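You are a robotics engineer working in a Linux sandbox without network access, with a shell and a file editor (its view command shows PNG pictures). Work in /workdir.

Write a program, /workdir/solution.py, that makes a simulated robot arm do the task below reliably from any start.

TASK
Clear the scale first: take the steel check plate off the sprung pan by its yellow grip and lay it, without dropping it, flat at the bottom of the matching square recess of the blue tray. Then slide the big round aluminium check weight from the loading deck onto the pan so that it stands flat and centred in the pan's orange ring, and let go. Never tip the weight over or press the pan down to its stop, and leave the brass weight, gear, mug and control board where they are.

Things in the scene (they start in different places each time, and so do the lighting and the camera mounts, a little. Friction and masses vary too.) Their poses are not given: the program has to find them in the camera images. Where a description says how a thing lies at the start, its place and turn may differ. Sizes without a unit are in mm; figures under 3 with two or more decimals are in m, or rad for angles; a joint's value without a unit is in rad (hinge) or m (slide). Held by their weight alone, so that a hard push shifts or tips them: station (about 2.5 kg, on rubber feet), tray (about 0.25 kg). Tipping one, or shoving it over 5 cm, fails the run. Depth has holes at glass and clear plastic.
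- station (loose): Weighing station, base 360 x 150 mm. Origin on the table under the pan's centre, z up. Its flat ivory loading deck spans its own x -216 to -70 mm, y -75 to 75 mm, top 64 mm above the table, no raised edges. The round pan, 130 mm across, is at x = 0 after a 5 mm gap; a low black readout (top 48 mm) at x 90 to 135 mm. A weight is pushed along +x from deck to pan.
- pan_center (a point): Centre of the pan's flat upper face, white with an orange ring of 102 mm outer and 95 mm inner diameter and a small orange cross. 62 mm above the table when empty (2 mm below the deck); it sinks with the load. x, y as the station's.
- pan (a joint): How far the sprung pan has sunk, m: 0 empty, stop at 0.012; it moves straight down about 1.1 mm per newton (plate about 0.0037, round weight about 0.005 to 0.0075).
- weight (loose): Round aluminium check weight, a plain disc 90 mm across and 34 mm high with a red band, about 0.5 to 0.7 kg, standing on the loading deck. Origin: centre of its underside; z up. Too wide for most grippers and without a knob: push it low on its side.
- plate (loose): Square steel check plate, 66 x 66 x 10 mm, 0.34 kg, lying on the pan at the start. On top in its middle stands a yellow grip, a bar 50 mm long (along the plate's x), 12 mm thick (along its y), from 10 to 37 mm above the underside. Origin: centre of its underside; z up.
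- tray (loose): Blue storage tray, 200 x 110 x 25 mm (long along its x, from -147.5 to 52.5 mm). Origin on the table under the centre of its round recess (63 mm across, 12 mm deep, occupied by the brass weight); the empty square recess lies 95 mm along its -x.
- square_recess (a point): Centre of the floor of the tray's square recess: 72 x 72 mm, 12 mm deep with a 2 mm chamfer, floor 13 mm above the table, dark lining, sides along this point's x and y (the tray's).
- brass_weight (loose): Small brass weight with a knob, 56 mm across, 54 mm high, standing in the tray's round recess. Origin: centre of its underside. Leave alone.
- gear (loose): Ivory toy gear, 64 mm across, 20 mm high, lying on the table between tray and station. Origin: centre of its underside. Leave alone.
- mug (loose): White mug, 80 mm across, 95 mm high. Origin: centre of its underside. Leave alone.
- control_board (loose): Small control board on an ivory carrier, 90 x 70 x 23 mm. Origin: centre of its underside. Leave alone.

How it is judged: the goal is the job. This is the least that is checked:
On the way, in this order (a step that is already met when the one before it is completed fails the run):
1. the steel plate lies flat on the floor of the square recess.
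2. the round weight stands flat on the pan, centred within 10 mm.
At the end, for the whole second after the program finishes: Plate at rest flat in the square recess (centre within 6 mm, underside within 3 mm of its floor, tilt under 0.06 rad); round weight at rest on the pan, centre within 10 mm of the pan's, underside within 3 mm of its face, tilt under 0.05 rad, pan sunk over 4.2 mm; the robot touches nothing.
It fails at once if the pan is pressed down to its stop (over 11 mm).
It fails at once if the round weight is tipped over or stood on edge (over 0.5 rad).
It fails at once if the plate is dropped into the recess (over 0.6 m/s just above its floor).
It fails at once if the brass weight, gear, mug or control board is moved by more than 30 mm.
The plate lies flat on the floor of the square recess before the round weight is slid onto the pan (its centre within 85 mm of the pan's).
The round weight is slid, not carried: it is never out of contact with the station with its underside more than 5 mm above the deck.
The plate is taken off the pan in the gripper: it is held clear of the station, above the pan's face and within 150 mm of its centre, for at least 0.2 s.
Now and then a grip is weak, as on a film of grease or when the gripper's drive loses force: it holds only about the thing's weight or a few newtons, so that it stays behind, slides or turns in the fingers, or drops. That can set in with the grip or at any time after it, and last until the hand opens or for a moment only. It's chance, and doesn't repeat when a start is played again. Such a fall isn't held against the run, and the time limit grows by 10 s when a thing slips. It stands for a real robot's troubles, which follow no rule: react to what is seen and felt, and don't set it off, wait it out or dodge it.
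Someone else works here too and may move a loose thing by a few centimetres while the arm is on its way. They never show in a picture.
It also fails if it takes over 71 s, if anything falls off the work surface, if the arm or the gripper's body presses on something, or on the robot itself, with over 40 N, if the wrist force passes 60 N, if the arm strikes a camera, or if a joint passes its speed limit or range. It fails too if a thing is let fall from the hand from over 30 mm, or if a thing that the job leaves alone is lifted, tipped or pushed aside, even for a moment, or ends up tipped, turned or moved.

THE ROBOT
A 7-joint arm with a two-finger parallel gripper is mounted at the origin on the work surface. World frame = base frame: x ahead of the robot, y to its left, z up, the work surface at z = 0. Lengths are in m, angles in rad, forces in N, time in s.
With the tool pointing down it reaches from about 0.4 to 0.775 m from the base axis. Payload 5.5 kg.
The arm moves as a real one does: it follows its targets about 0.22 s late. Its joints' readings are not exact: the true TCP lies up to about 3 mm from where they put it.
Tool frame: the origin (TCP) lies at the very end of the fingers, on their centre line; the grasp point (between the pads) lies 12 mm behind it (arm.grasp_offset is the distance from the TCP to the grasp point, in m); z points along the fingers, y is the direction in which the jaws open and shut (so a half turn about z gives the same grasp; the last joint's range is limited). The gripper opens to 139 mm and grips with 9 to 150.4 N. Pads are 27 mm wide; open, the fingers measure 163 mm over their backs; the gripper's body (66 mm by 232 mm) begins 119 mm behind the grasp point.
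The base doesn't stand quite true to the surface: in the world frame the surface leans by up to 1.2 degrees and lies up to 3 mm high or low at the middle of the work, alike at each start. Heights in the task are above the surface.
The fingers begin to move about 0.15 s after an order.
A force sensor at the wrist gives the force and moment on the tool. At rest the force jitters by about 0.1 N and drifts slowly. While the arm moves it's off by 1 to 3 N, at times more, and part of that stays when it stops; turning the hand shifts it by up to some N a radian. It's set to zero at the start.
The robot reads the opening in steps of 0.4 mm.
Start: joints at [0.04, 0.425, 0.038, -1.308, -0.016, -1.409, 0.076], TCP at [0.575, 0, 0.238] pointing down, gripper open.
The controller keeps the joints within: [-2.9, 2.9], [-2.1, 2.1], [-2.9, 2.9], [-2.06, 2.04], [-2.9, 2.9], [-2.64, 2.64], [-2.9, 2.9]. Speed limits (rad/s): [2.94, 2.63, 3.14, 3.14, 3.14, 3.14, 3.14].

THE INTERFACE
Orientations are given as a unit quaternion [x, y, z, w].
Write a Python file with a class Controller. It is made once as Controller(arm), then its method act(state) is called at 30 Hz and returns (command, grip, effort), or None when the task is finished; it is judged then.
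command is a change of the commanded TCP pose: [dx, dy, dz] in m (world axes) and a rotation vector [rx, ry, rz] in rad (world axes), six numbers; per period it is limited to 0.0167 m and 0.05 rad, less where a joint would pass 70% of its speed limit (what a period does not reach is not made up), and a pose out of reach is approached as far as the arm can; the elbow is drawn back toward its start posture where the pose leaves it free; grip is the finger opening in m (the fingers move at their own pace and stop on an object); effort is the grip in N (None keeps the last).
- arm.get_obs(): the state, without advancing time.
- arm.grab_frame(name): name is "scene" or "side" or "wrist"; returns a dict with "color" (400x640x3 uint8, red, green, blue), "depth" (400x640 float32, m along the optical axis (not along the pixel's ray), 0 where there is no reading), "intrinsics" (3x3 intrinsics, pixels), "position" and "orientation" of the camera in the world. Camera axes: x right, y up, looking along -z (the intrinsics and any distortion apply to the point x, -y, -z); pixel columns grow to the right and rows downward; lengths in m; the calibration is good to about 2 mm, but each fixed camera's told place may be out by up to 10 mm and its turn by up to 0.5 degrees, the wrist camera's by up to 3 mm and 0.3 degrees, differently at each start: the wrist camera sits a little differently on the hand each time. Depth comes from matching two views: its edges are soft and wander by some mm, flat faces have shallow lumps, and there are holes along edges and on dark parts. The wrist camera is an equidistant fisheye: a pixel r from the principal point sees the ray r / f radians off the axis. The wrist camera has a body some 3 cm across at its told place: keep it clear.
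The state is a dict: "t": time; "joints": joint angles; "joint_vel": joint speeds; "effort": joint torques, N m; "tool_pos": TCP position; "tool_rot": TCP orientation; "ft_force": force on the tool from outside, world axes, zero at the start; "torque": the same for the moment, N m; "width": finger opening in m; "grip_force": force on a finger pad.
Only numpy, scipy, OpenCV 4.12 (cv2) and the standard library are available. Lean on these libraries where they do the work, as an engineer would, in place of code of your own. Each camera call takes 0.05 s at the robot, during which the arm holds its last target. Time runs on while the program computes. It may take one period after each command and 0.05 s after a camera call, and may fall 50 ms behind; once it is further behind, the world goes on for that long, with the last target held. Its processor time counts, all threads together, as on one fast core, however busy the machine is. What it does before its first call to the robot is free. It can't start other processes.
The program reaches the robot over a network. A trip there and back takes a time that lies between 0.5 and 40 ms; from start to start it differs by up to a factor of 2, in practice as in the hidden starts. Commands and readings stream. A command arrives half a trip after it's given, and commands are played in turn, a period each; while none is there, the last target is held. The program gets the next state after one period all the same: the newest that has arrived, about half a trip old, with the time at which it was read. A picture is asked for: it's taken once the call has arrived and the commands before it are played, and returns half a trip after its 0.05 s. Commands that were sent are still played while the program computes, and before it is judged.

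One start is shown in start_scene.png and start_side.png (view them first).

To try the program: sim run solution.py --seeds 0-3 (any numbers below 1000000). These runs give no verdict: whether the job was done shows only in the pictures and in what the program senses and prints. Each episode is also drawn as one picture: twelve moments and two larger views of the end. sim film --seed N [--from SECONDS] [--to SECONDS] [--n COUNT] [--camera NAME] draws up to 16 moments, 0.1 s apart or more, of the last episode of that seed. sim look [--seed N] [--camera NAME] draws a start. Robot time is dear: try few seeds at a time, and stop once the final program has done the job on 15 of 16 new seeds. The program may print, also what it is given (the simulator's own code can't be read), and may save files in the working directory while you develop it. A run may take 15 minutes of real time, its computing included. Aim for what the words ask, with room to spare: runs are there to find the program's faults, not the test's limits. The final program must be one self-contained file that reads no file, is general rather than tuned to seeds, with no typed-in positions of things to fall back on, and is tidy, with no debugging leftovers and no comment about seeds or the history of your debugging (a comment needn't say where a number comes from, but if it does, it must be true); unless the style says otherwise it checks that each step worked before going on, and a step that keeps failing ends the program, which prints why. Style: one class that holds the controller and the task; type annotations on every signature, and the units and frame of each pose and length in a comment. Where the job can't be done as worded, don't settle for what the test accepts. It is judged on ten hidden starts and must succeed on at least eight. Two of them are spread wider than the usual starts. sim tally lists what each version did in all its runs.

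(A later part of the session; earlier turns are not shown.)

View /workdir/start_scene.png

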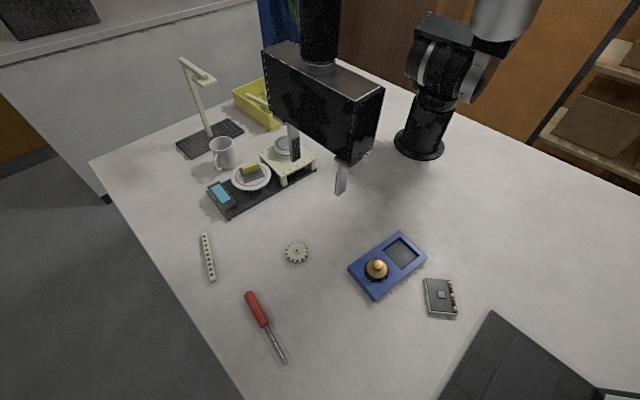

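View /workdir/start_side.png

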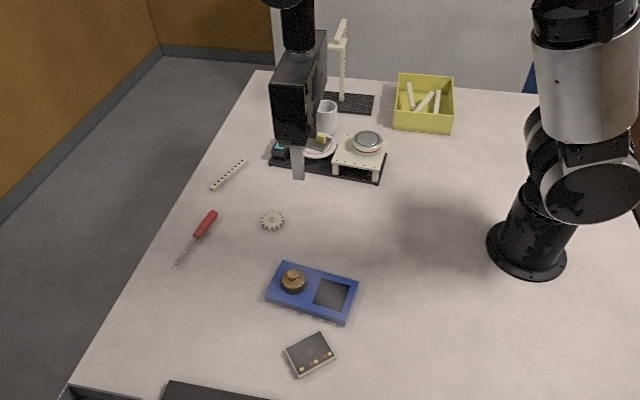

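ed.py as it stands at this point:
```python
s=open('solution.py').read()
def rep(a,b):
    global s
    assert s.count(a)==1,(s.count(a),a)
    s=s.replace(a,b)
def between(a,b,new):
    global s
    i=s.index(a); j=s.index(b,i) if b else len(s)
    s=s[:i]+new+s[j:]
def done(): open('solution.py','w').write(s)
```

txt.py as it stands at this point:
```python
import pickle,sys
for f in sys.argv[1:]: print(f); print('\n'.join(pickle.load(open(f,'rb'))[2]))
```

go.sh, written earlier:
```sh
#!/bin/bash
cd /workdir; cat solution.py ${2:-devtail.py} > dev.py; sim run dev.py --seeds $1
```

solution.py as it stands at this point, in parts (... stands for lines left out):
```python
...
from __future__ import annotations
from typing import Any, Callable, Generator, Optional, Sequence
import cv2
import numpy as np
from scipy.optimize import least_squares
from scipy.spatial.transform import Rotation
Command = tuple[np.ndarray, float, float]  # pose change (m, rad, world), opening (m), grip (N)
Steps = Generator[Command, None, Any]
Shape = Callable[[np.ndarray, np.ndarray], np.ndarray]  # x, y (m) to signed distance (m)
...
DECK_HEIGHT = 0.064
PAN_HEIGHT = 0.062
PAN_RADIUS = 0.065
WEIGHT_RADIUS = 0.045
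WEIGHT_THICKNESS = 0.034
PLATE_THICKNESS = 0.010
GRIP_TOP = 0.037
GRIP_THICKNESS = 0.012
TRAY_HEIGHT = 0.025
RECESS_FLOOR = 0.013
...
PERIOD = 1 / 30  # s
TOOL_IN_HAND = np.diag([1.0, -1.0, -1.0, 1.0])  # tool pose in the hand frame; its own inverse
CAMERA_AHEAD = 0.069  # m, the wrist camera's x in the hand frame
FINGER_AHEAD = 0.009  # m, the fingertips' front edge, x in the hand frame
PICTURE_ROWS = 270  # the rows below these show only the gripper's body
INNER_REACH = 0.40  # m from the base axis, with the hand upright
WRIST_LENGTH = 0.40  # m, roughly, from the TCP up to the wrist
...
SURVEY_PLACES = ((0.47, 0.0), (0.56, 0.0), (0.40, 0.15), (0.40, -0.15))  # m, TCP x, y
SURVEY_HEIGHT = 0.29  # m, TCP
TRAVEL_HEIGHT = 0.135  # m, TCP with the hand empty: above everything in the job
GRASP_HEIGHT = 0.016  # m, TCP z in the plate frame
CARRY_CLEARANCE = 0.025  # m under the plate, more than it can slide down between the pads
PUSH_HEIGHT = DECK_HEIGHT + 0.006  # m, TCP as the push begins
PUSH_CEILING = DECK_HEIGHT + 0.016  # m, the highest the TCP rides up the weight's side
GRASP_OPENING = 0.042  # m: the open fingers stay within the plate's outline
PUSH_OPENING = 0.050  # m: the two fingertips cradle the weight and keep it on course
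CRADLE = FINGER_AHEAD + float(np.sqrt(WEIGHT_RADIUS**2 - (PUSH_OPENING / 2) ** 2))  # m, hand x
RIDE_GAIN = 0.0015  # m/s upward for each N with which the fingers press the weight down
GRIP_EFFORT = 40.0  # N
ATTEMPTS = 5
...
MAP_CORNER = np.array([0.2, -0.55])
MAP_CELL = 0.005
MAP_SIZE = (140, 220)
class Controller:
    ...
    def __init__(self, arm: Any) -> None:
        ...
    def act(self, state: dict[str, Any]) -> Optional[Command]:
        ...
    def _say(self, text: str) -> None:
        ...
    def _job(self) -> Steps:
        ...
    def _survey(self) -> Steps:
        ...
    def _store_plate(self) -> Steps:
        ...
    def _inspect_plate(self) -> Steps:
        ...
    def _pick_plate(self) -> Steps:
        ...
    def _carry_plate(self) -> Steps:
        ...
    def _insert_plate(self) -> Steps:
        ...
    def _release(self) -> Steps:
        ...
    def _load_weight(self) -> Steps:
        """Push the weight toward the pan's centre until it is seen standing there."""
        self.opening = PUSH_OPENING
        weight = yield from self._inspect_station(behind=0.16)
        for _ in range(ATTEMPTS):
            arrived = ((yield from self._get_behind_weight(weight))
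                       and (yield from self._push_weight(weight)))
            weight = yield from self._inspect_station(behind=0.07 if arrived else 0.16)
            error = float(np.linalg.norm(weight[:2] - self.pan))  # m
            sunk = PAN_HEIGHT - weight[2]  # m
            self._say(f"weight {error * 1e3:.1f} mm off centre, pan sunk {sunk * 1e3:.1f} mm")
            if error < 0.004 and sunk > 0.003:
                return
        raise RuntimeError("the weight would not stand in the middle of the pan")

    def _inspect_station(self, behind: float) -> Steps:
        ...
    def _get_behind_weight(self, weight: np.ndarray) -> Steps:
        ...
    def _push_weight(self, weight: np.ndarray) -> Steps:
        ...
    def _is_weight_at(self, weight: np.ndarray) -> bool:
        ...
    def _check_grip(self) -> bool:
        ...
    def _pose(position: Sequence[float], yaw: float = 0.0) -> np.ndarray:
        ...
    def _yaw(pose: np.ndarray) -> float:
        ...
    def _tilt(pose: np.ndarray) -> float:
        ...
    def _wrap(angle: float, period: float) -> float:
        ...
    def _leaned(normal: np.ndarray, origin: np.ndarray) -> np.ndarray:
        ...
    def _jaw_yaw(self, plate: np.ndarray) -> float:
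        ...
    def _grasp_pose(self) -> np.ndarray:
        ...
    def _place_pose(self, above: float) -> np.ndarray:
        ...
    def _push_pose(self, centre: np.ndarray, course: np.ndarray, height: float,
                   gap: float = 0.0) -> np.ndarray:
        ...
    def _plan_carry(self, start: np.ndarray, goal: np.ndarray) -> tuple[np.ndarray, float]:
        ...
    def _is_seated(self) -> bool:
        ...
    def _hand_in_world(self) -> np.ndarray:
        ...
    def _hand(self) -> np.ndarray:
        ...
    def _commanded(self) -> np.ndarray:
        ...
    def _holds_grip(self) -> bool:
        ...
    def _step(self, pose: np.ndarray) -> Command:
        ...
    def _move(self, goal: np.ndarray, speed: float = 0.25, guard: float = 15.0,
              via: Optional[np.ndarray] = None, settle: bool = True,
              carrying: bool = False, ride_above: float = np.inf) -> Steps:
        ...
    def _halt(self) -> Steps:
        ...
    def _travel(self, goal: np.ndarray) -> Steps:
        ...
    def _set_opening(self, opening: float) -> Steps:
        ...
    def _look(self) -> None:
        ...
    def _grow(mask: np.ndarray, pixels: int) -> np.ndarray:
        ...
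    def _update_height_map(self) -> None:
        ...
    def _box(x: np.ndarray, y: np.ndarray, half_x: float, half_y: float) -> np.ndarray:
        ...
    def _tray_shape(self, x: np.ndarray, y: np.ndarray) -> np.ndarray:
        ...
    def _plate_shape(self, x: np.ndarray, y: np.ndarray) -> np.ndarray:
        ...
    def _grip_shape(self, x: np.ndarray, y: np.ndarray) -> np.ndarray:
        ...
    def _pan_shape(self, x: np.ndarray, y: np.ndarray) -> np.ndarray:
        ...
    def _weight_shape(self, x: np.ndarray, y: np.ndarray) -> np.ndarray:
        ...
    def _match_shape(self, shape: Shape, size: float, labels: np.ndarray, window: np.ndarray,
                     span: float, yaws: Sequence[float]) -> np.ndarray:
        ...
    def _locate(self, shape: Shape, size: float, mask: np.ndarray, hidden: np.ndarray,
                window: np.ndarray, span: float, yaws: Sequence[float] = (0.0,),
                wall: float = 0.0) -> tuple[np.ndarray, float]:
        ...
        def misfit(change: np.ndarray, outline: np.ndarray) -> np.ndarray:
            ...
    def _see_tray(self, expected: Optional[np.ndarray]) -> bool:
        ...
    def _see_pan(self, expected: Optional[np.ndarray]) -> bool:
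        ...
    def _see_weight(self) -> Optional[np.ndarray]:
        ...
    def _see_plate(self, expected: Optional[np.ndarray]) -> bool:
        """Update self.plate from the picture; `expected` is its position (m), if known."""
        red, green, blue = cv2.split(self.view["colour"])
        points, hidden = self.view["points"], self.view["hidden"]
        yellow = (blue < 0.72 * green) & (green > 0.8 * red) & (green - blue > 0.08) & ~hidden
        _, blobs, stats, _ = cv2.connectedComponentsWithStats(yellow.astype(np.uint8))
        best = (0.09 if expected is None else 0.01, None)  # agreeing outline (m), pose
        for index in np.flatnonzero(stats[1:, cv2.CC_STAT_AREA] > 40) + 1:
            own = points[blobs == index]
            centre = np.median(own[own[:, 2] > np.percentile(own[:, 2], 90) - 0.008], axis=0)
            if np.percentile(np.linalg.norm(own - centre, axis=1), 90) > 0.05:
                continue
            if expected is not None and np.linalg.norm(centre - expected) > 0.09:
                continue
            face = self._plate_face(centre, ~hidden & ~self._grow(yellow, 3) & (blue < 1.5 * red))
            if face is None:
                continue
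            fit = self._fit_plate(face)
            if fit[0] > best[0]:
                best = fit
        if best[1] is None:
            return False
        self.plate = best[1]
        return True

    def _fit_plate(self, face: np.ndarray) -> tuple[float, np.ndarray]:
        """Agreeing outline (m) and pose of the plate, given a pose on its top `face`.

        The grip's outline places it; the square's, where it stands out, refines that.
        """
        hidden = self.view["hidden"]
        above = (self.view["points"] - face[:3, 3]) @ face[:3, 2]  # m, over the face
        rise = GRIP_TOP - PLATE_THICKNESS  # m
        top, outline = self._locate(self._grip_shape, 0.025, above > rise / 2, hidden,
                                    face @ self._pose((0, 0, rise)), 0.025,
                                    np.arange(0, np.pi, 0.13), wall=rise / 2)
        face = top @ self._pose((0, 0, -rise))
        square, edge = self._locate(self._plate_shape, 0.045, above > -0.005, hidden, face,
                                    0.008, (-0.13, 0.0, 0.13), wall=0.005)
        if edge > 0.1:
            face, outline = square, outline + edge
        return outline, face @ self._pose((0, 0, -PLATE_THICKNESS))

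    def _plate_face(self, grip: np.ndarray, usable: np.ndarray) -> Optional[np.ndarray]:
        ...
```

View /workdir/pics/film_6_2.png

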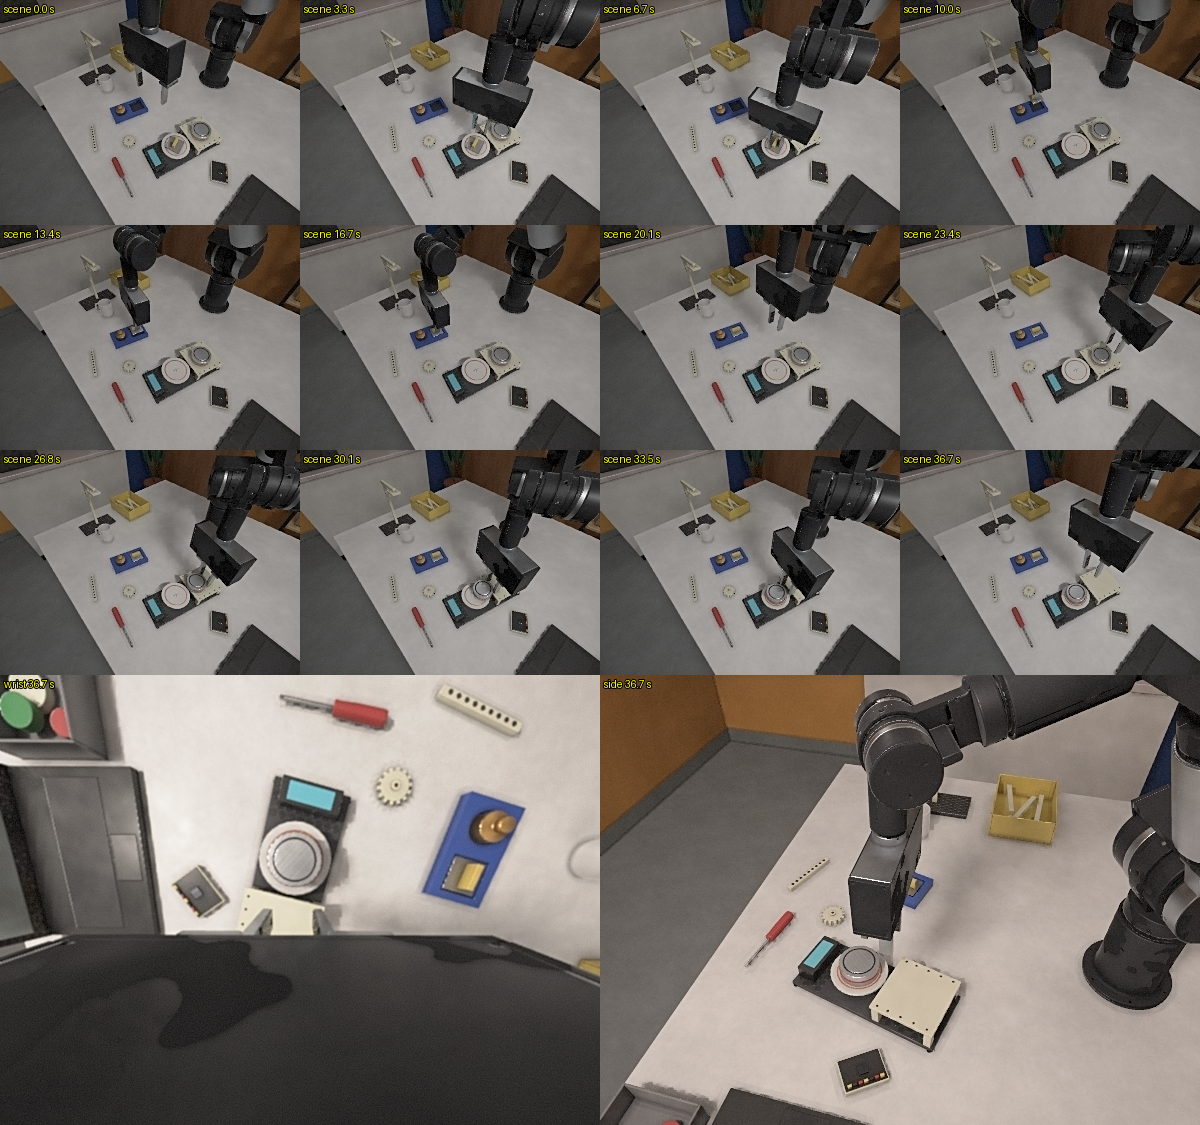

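```bash
cd /workdir; python3 - <<'E'
from ed import *
rep("best = (0.09 if expected is None else 0.01, None)  # agreeing outline (m), pose","best = (0.01, None)  # agreeing outline (m), pose")
rep("expected) > 0.09:","expected) > 0.06:")
rep("fit = self._fit_plate(face)","fit = self._fit_plate(face, least=0.07 if expected is None else 0.0)")
rep("def _fit_plate(self, face: np.ndarray)","def _fit_plate(self, face: np.ndarray, least: float)")
rep("The grip's outline places it; the square's, where it stands out, refines that.","The grip's outline, of which at `least` this much (m) must agree, places it; the\n        square's outline, where it stands out, refines that.")
rep('''        face = top @ self._pose((0, 0, -rise))
''','''        if outline < least:
            return 0.0, face
        face = top @ self._pose((0, 0, -rise))
''')
rep('''(behind=0.16)
''','''(behind=0.16)
        empty_pan = weight[2] - (DECK_HEIGHT - PAN_HEIGHT)  # m, its height by this camera's depth
''')
rep("sunk = PAN_HEIGHT - weight[2]","sunk = empty_pan - weight[2]")
done()
E
mv data/r* old/; ./go.sh 4-11
```

```text
seed 4: ran (34.07 s, 1.36 s of it while the program computed)
  peaks (forces smoothed over 0.04 s; joint_speed as a share of its limit): {'wrist_N': 15.45, 'joint_speed': 0.31}
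  printed:
    data/r214696352.pkl
     17.3 s  the plate lies in the recess
     32.7 s  weight 0.4 mm off centre, pan sunk 6.8 mm
     32.7 s  done
seed 5: ran (35.89 s, 1.25 s of it while the program computed)
  peaks (forces smoothed over 0.04 s; joint_speed as a share of its limit): {'wrist_N': 7.11, 'joint_speed': 0.27}
  printed:
    data/r214696343.pkl
     19.0 s  the plate lies in the recess
     34.5 s  weight 0.8 mm off centre, pan sunk 6.3 mm
     34.5 s  done
seed 6: ran (34.51 s, 1.03 s of it while the program computed)
  peaks (forces smoothed over 0.04 s; joint_speed as a share of its limit): {'wrist_N': 12.52, 'joint_speed': 0.32}
  printed:
    data/r214696350.pkl
     17.1 s  the plate lies in the recess
     33.1 s  weight 0.5 mm off centre, pan sunk 7.4 mm
     33.1 s  done
seed 7: ran (40.03 s, 1.62 s of it while the program computed)
  peaks (forces smoothed over 0.04 s; joint_speed as a share of its limit): {'wrist_N': 13.7, 'joint_speed': 0.27}
  printed:
    data/r214696340.pkl
      6.9 s  the plate slid in the fingers as it was lifted
     22.5 s  the plate lies in the recess
     38.6 s  weight 2.2 mm off centre, pan sunk 5.9 mm
     38.6 s  done
seed 8: ran (36.92 s, 1.4 s of it while the program computed)
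  peaks (forces smoothed over 0.04 s; joint_speed as a share of its limit): {'wrist_N': 9.4, 'joint_speed': 0.42}
  printed:
    data/r214755403.pkl
     19.7 s  the plate lies in the recess
     35.5 s  weight 0.4 mm off centre, pan sunk 6.2 mm
     35.5 s  done
seed 9: ran (36.53 s, 1.13 s of it while the program computed)
  peaks (forces smoothed over 0.04 s; joint_speed as a share of its limit): {'wrist_N': 7.8, 'joint_speed': 0.25}
  printed:
    data/r214755954.pkl
     19.7 s  the plate lies in the recess
     35.1 s  weight 0.3 mm off centre, pan sunk 7.3 mm
     35.1 s  done
seed 10: ran (38.52 s, 1.23 s of it while the program computed)
  peaks (forces smoothed over 0.04 s; joint_speed as a share of its limit): {'wrist_N': 5.62, 'joint_speed': 0.39}
  printed:
    data/r214757409.pkl
     21.5 s  the plate lies in the recess
     37.1 s  weight 0.6 mm off centre, pan sunk 6.7 mm
     37.1 s  done
seed 11: ran (36.73 s, 1.27 s of it while the program computed)
  peaks (forces smoothed over 0.04 s; joint_speed as a share of its limit): {'wrist_N': 5.64, 'joint_speed': 0.32}
  printed:
    data/r214768352.pkl
     18.6 s  the plate lies in the recess
     35.3 s  weight 0.7 mm off centre, pan sunk 7.4 mm
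     35.3 s  done
seed 4 drawn, picture: /workdir/pics/film_14_4.png
seed 5 drawn, picture: /workdir/pics/film_14_5.png
seed 6 drawn, picture: /workdir/pics/film_14_6.png
seed 7 drawn, picture: /workdir/pics/film_14_7.png
seed 8 drawn, picture: /workdir/pics/film_14_8.png
seed 9 drawn, picture: /workdir/pics/film_14_9.png
seed 10 drawn, picture: /workdir/pics/film_14_10.png
seed 11 drawn, picture: /workdir/pics/film_14_11.png
8 run
```

```bash
cd /workdir; python3 txt.py data/r214696340.pkl | head -40;  python3 txt.py data/r214757409.pkl | head -45; python3 txt.py data/r* | grep -E "pkl|tray|held|False" | awk '{print substr($0,1,90)}' | grep -E "pkl|tray|False"
cat > st.py <<'E'
import pickle,sys,numpy as np
np.set_printoptions(precision=2,suppress=True,linewidth=170)
for f in sys.argv[1:]:
    rec,log,txt=pickle.load(open(f,'rb'))
    J=np.array([l[0]['joints'] for l in log]); T=np.array([l[0]['t'] for l in log]); F=np.array([l[0]['ft_force'] for l in log])
    t0=[float(x.split()[0]) for x in txt if 'lies in' in x]
    m=T>(t0[0]+3 if t0 else 0)
    print(f,'q4min',J[:,3].min().round(2),'q7',J[:,6].min().round(2),J[:,6].max().round(2),'push Fz',F[m,2].min().round(1),F[m,2].max().round(1),'Fxy',np.hypot(F[m,0],F[m,1]).max().round(1))
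E
python3 st.py data/r*
```

```text
data/r214696340.pkl
 1.27 #-1   move True 1.27s to [470.   0. 290.] yaw 0.0 tilt 0.000 err [ 0.5 -0.2 -1.1] dF 2.7
 1.32 #0 tray True [443.6 177.2  13. ] yaw 11.0 tilt 0.000
 1.32 #0 pan True [558.7 -62.7]
 1.32 #0 plate True [558.  -62.4  58.4] yaw 24.1 tilt 0.000
 3.31 #0   move True 1.99s to [526.6 -76.4 135. ] yaw 24.1 tilt 0.000 err [-0.5 -0.6 -0.1] dF 2.5
 3.37 #1 plate True [559.4 -63.5  58.5] yaw 25.2 tilt 0.000
 4.29 #1   move True 0.92s to [559.4 -63.5 104.5] yaw 25.2 tilt 0.000 err [-0.4 -0.2  1.2] dF 2.1
 4.34 #2 plate True [558.4 -63.2  58.6] yaw 24.1 tilt 0.000
 5.46 #2   move True 1.12s to [558.4 -63.2  74.6] yaw 24.1 tilt 0.000 err [ 0.1 -0.1  0.7] dF 1.1
 5.51 #3 plate True [558.9 -63.3  58.6] yaw 25.1 tilt 0.000
 6.03 #4 plate True [556.2 -59.2  61.8] yaw 14.5 tilt 0.239
 6.03 #4 held True [ -0.2   4.6 -12.9] yaw -0.3 tilt 0.238 w 0.0117 gf 40.0
 6.82 #4   move True 0.79s to [558.3 -63.3  88.7] yaw 24.1 tilt 0.001 err [ 0.  -0.1 -0.5] dF 3.8
 6.87 #5 plate True [559.2 -62.3  71.8] yaw 24.8 tilt 0.000
 6.87 #5 held True [  1.3   0.6 -16.4] yaw 0.0 tilt 0.000 w 0.0117 gf 40.0
 6.87 #5 SAY the plate slid in the fingers as it was lifted
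 7.75 #5   move True 0.88s to [558.3 -63.4  80.2] yaw 24.1 tilt 0.000 err [-0.1 -0.1  0.6] dF 0.9
 8.65 #5   move True 0.40s to [558.3 -63.5 110.3] yaw 24.1 tilt 0.001 err [ -0.5   0.1 -15.7] dF 1.4
 8.78 #5   move True 0.13s to [558.3 -63.5 135. ] yaw 24.1 tilt 0.001 err [  0.1  -0.2 -27.8] dF 1.3
 9.48 #5   move True 0.70s to [526.7 -77.6 135. ] yaw 24.1 tilt 0.000 err [ 0.4  0.3 -0.7] dF 4.9
 9.53 #6 plate True [558.8 -62.6  58.6] yaw 24.3 tilt 0.000
 9.53 #6 tray True [446.8 175.   13. ] yaw 11.1 tilt 0.000
10.43 #6   move True 0.89s to [558.8 -62.6 104.6] yaw 24.3 tilt 0.000 err [-0.8 -0.6  1. ] dF 2.3
10.48 #7 plate True [558.6 -63.2  58.6] yaw 25.2 tilt 0.000
11.61 #7   move True 1.12s to [558.6 -63.2  74.6] yaw 25.2 tilt 0.000 err [0.1 0.3 0.7] dF 1.1
11.66 #8 plate True [559.  -62.8  58.5] yaw 24.6 tilt 0.000
12.17 #9 plate False [559.  -62.8  58.5] yaw 24.6 tilt 0.000
12.17 #9 held True [  0.1   0.1 -16.8] yaw -0.0 tilt 0.000 w 0.0117 gf 40.0
12.90 #9   move True 0.73s to [558.7 -63.3  88.8] yaw 25.2 tilt 0.000 err [-0.  -0.  -0.6] dF 4.1
12.96 #10 plate True [558.9 -62.4  71.9] yaw 25.4 tilt 0.000
12.96 #10 held True [  0.6   0.7 -16.3] yaw 0.0 tilt 0.000 w 0.0117 gf 40.0
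13.28 #10   move True 0.33s to [558.6 -63.3 107.7] yaw 25.2 tilt 0.000 err [ -0.6  -0.  -13.6] dF 1.9
15.48 #10   move True 2.20s to [446.4 174.2 107.7] yaw 11.1 tilt 0.000 err [-0.3 -0.7  0. ] dF 3.0
15.53 #11 plate True [447.2 174.4  91.7] yaw 11.4 tilt 0.000
15.53 #11 held True [  1.5   0.6 -16. ] yaw 0.0 tilt 0.001 w 0.0117 gf 40.0
15.53 #11 tray True [443.3 178.6  13. ] yaw 10.9 tilt 0.000
16.83 #11   move True 1.30s to [441.9 177.8  48. ] yaw 10.9 tilt 0.001 err [ 0.4 -0.   1. ] dF 2.1
16.88 #12 plate True [443.  178.5  33.2] yaw 11.1 tilt 0.000
16.88 #12 held True [  0.9   0.6 -16. ] yaw -0.0 tilt 0.002 w 0.0117 gf 40.0
data/r214757409.pkl
 1.33 #-1   move True 1.33s to [470.   0. 290.] yaw 0.0 tilt 0.000 err [ 0.3 -0.2 -0.7] dF 2.3
 1.38 #0 tray True [ 518.2 -180.4   13. ] yaw 11.6 tilt 0.000
 1.38 #0 pan True [614.  76.]
 1.38 #0 plate True [615.1  83.5  58.2] yaw 90.4 tilt 0.000
 4.70 #0   move True 3.32s to [614.9 118.  135. ] yaw -89.6 tilt 0.000 err [ 0.  -0.1  0. ] dF 2.2
 4.76 #1 plate True [621.1  84.7  58.2] yaw 88.0 tilt 0.000
 6.41 #1   move True 1.65s to [621.1  84.7 104.2] yaw -92.0 tilt 0.000 err [ 0.  -0.1  0. ] dF 1.7
 6.46 #2 plate True [621.7  83.9  58.2] yaw 88.2 tilt 0.000
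 8.21 #2   move True 1.75s to [621.7  83.9  74.2] yaw -91.8 tilt 0.000 err [-0.2 -0.1 -0.5] dF 1.5
 8.26 #3 plate True [622.   83.8  58.1] yaw 88.0 tilt 0.000
 8.78 #4 plate True [623.7  84.3  58. ] yaw 87.9 tilt 0.000
 8.78 #4 held True [ -0.6   1.9 -16.3] yaw 0.0 tilt 0.000 w 0.0117 gf 40.0
 9.57 #4   move True 0.80s to [621.8  83.8  88.3] yaw -91.8 tilt 0.000 err [ 0.  -0.1 -0.5] dF 4.5
 9.62 #5 plate True [623.8  84.3  71.4] yaw 87.4 tilt 0.000
 9.62 #5 held True [ -0.6   2.  -16.3] yaw -0.0 tilt 0.000 w 0.0117 gf 40.0
 9.88 #5   move True 0.25s to [621.7  83.7 101.8] yaw -91.8 tilt 0.000 err [ -0.5  -0.1 -11.5] dF 0.7
13.21 #5   move True 3.33s to [ 519.2 -182.2  101.8] yaw 11.6 tilt 0.000 err [ 0.3 -0.1  0. ] dF 3.0
13.26 #6 plate True [ 519.  -180.4   84.7] yaw 11.4 tilt 0.000
13.26 #6 held True [  0.1   1.9 -16.3] yaw 0.0 tilt 0.004 w 0.0117 gf 40.0
13.26 #6 tray True [ 519.6 -183.8   13. ] yaw 11.5 tilt 0.000
15.25 #6   move True 1.99s to [ 519.8 -185.7   48.3] yaw 11.5 tilt 0.004 err [ 0.3 -0.2  0. ] dF 1.6
15.31 #7 plate True [ 519.3 -183.8   32.6] yaw 11.4 tilt 0.000
15.31 #7 held True [ -0.6   2.3 -16.2] yaw 0.0 tilt 0.005 w 0.0117 gf 40.0
15.31 #7 tray True [ 520.2 -183.9   13. ] yaw 11.6 tilt 0.000
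17.80 #7   move True 2.49s to [ 521.2 -185.9   32.2] yaw 11.6 tilt 0.005 err [-0.3 -0.  -0. ] dF 1.1
19.23 #7   move False 1.43s to [ 521.2 -185.9   26.2] yaw 11.6 tilt 0.005 err [ 0.2 -0.2  2.7] dF 9.1
19.28 #8 plate True [ 520.7 -184.1   12.8] yaw 10.9 tilt 0.000
19.28 #8 held True [ -0.4   2.2 -16.3] yaw 0.0 tilt 0.006 w 0.0117 gf 40.0
20.24 #8   move True 0.40s to [ 521.4 -186.2   59.1] yaw 11.6 tilt 0.006 err [ -0.3   0.2 -15.4] dF 2.3
20.71 #8   move True 0.47s to [ 521.4 -186.2  135. ] yaw 11.6 tilt 0.006 err [  0.3  -0.4 -31.4] dF 3.2
21.41 #8   move True 0.70s to [ 487.6 -193.1  135. ] yaw 11.6 tilt 0.000 err [ 0.1  0.4 -0.8] dF 3.1
21.46 #9 plate True [ 520.3 -183.9   12.7] yaw 12.4 tilt 0.000
21.46 #9 tray True [ 519.6 -183.8   13. ] yaw 11.5 tilt 0.000
21.46 #9 SAY the plate lies in the recess
24.05 #9   move True 2.59s to [454.  76. 180.] yaw 0.0 tilt 0.000 err [ 0.  -0.1  0. ] dF 3.3
24.10 #10 pan True [616.   77.1]
24.10 #10 weight [498.1 116.3  64.4]
24.75 #10   move True 0.65s to [440.8 135.3 135. ] yaw -18.4 tilt 0.000 err [  4.3 -17.   13.8] dF 3.1
26.02 #10   move True 1.27s to [440.8 135.3 108. ] yaw -18.4 tilt 0.000 err [-0.6 -0.4 -0.3] dF 2.4
26.07 #11 weight [498.9 117.8  64.5]
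27.34 #11   move True 1.27s to [440.8 135.3  70. ] yaw -18.4 tilt 0.000 err [ 0.1 -0.1  0.6] dF 1.1
27.39 #12 weight [498.4 117.7  64.4]
28.93 #12   move True 1.53s to [491.3 118.6  71.3] yaw -18.4 tilt 0.000 err [-0.6  0.1  0.4] dF 6.3
28.98 #13 pan True [617.3  78.1]
data/r214696340.pkl
 1.32 #0 tray True [443.6 177.2  13. ] yaw 11.0 tilt 0.000
 9.53 #6 tray True [446.8 175.   13. ] yaw 11.1 tilt 0.000
12.17 #9 plate False [559.  -62.8  58.5] yaw 24.6 tilt 0.000
15.53 #11 tray True [443.3 178.6  13. ] yaw 10.9 tilt 0.000
16.88 #12 tray True [443.7 178.8  13. ] yaw 11.0 tilt 0.000
20.32 #12   move False 1.30s to [443. 178.  26.] yaw 11.0 tilt 0.002 err [ 0.  -0.2  3.3] 
22.52 #14 tray True [443.5 178.6  13. ] yaw 11.0 tilt 0.000
data/r214696343.pkl
 1.35 #0 tray True [545.3 275.7  13. ] yaw -16.0 tilt 0.000
12.17 #6 tray True [544.2 280.1  13. ] yaw -15.8 tilt 0.000
13.44 #7 tray True [544.5 280.   13. ] yaw -15.9 tilt 0.000
16.87 #7   move False 1.33s to [545.3 280.6  26.2] yaw -15.9 tilt 0.001 err [ 0.  -0.1  3.
19.03 #9 tray True [544.2 279.6  13. ] yaw -15.8 tilt 0.000
data/r214696350.pkl
 1.38 #0 tray True [ 442.8 -107.8   13. ] yaw -6.1 tilt 0.000
10.28 #6 plate False [578.8 238.   71.8] yaw -36.0 tilt 0.000
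10.28 #6 tray True [ 443.9 -108.6   13. ] yaw -5.9 tilt 0.000
11.49 #7 plate False [ 442.3 -107.9   85.2] yaw -6.1 tilt 0.001
11.49 #7 tray True [ 444.2 -108.6   13. ] yaw -5.9 tilt 0.000
14.89 #7   move False 1.40s to [ 444.6 -108.    26.3] yaw -5.9 tilt 0.000 err [ 0.  -0.1  
17.10 #9 tray True [ 443.8 -108.4   13. ] yaw -5.9 tilt 0.000
data/r214696352.pkl
 1.42 #0 tray True [474.  -44.1  13. ] yaw -11.1 tilt 0.000
10.13 #6 tray True [475.2 -44.4  13. ] yaw -11.3 tilt 0.000
11.61 #7 tray True [475.6 -44.2  13. ] yaw -11.3 tilt 0.000
15.11 #7   move False 1.33s to [475.9 -44.5  26.2] yaw -11.3 tilt 0.000 err [-0.  -0.1  3.
17.31 #9 tray True [474.9 -44.3  13. ] yaw -11.2 tilt 0.000
data/r214755403.pkl
 1.42 #0 tray True [ 568.9 -117.8   13. ] yaw -4.8 tilt 0.000
11.90 #6 tray True [ 570.6 -116.8   13. ] yaw -4.9 tilt 0.000
14.03 #7 tray True [ 571.4 -116.6   13. ] yaw -5.0 tilt 0.000
17.46 #7   move False 1.33s to [ 572.  -117.4   26.1] yaw -5.0 tilt 0.002 err [-0.  -0.1  
19.68 #9 tray True [ 570.7 -116.8   13. ] yaw -4.7 tilt 0.000
data/r214755954.pkl
 1.35 #0 tray True [589.5 204.3  13. ] yaw 14.1 tilt 0.000
12.09 #6 plate False [ 559.7 -220.4   72. ] yaw -41.8 tilt 0.000
12.09 #6 tray True [589.1 205.   13. ] yaw 13.9 tilt 0.000
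14.12 #7 tray True [589.4 204.8  13. ] yaw 14.2 tilt 0.000
17.52 #7   move False 1.33s to [588.8 206.2  25.6] yaw 14.2 tilt 0.001 err [-0.1 -0.2  3. 
19.72 #9 tray True [588.8 204.7  13. ] yaw 14.0 tilt 0.000
data/r214757409.pkl
 1.38 #0 tray True [ 518.2 -180.4   13. ] yaw 11.6 tilt 0.000
13.26 #6 tray True [ 519.6 -183.8   13. ] yaw 11.5 tilt 0.000
15.31 #7 tray True [ 520.2 -183.9   13. ] yaw 11.6 tilt 0.000
19.23 #7   move False 1.43s to [ 521.2 -185.9   26.2] yaw 11.6 tilt 0.005 err [ 0.2 -0.2  
21.46 #9 tray True [ 519.6 -183.8   13. ] yaw 11.5 tilt 0.000
data/r214768352.pkl
 1.38 #0 tray True [529.1 -90.   13. ] yaw -12.9 tilt 0.000
11.78 #6 tray True [530.1 -88.4  13. ] yaw -13.0 tilt 0.000
13.10 #7 tray True [530.8 -88.   13. ] yaw -13.2 tilt 0.000
16.38 #7   move False 1.13s to [531.9 -86.7  28.3] yaw -13.2 tilt 0.001 err [ 0.2 -0.2  3.
18.59 #9 tray True [530.2 -88.4  13. ] yaw -13.0 tilt 0.000
data/r214696340.pkl q4min -1.99 q7 -0.5 0.27 push Fz -3.5 2.6 Fxy 5.1
data/r214696343.pkl q4min -1.91 q7 -0.56 0.88 push Fz -2.4 5.4 Fxy 6.0
data/r214696350.pkl q4min -1.95 q7 -0.12 1.15 push Fz -2.9 4.2 Fxy 8.2
data/r214696352.pkl q4min -1.88 q7 0.07 0.87 push Fz -3.2 3.8 Fxy 6.2
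data/r214755403.pkl q4min -2.0 q7 -0.05 1.67 push Fz -2.8 3.3 Fxy 5.3
data/r214755954.pkl q4min -1.93 q7 -0.8 0.43 push Fz -4.1 2.5 Fxy 4.8
data/r214757409.pkl q4min -1.89 q7 -0.53 1.81 push Fz -3.1 2.9 Fxy 5.8
data/r214768352.pkl q4min -1.86 q7 0.07 1.27 push Fz -2.4 3.5 Fxy 6.0
```

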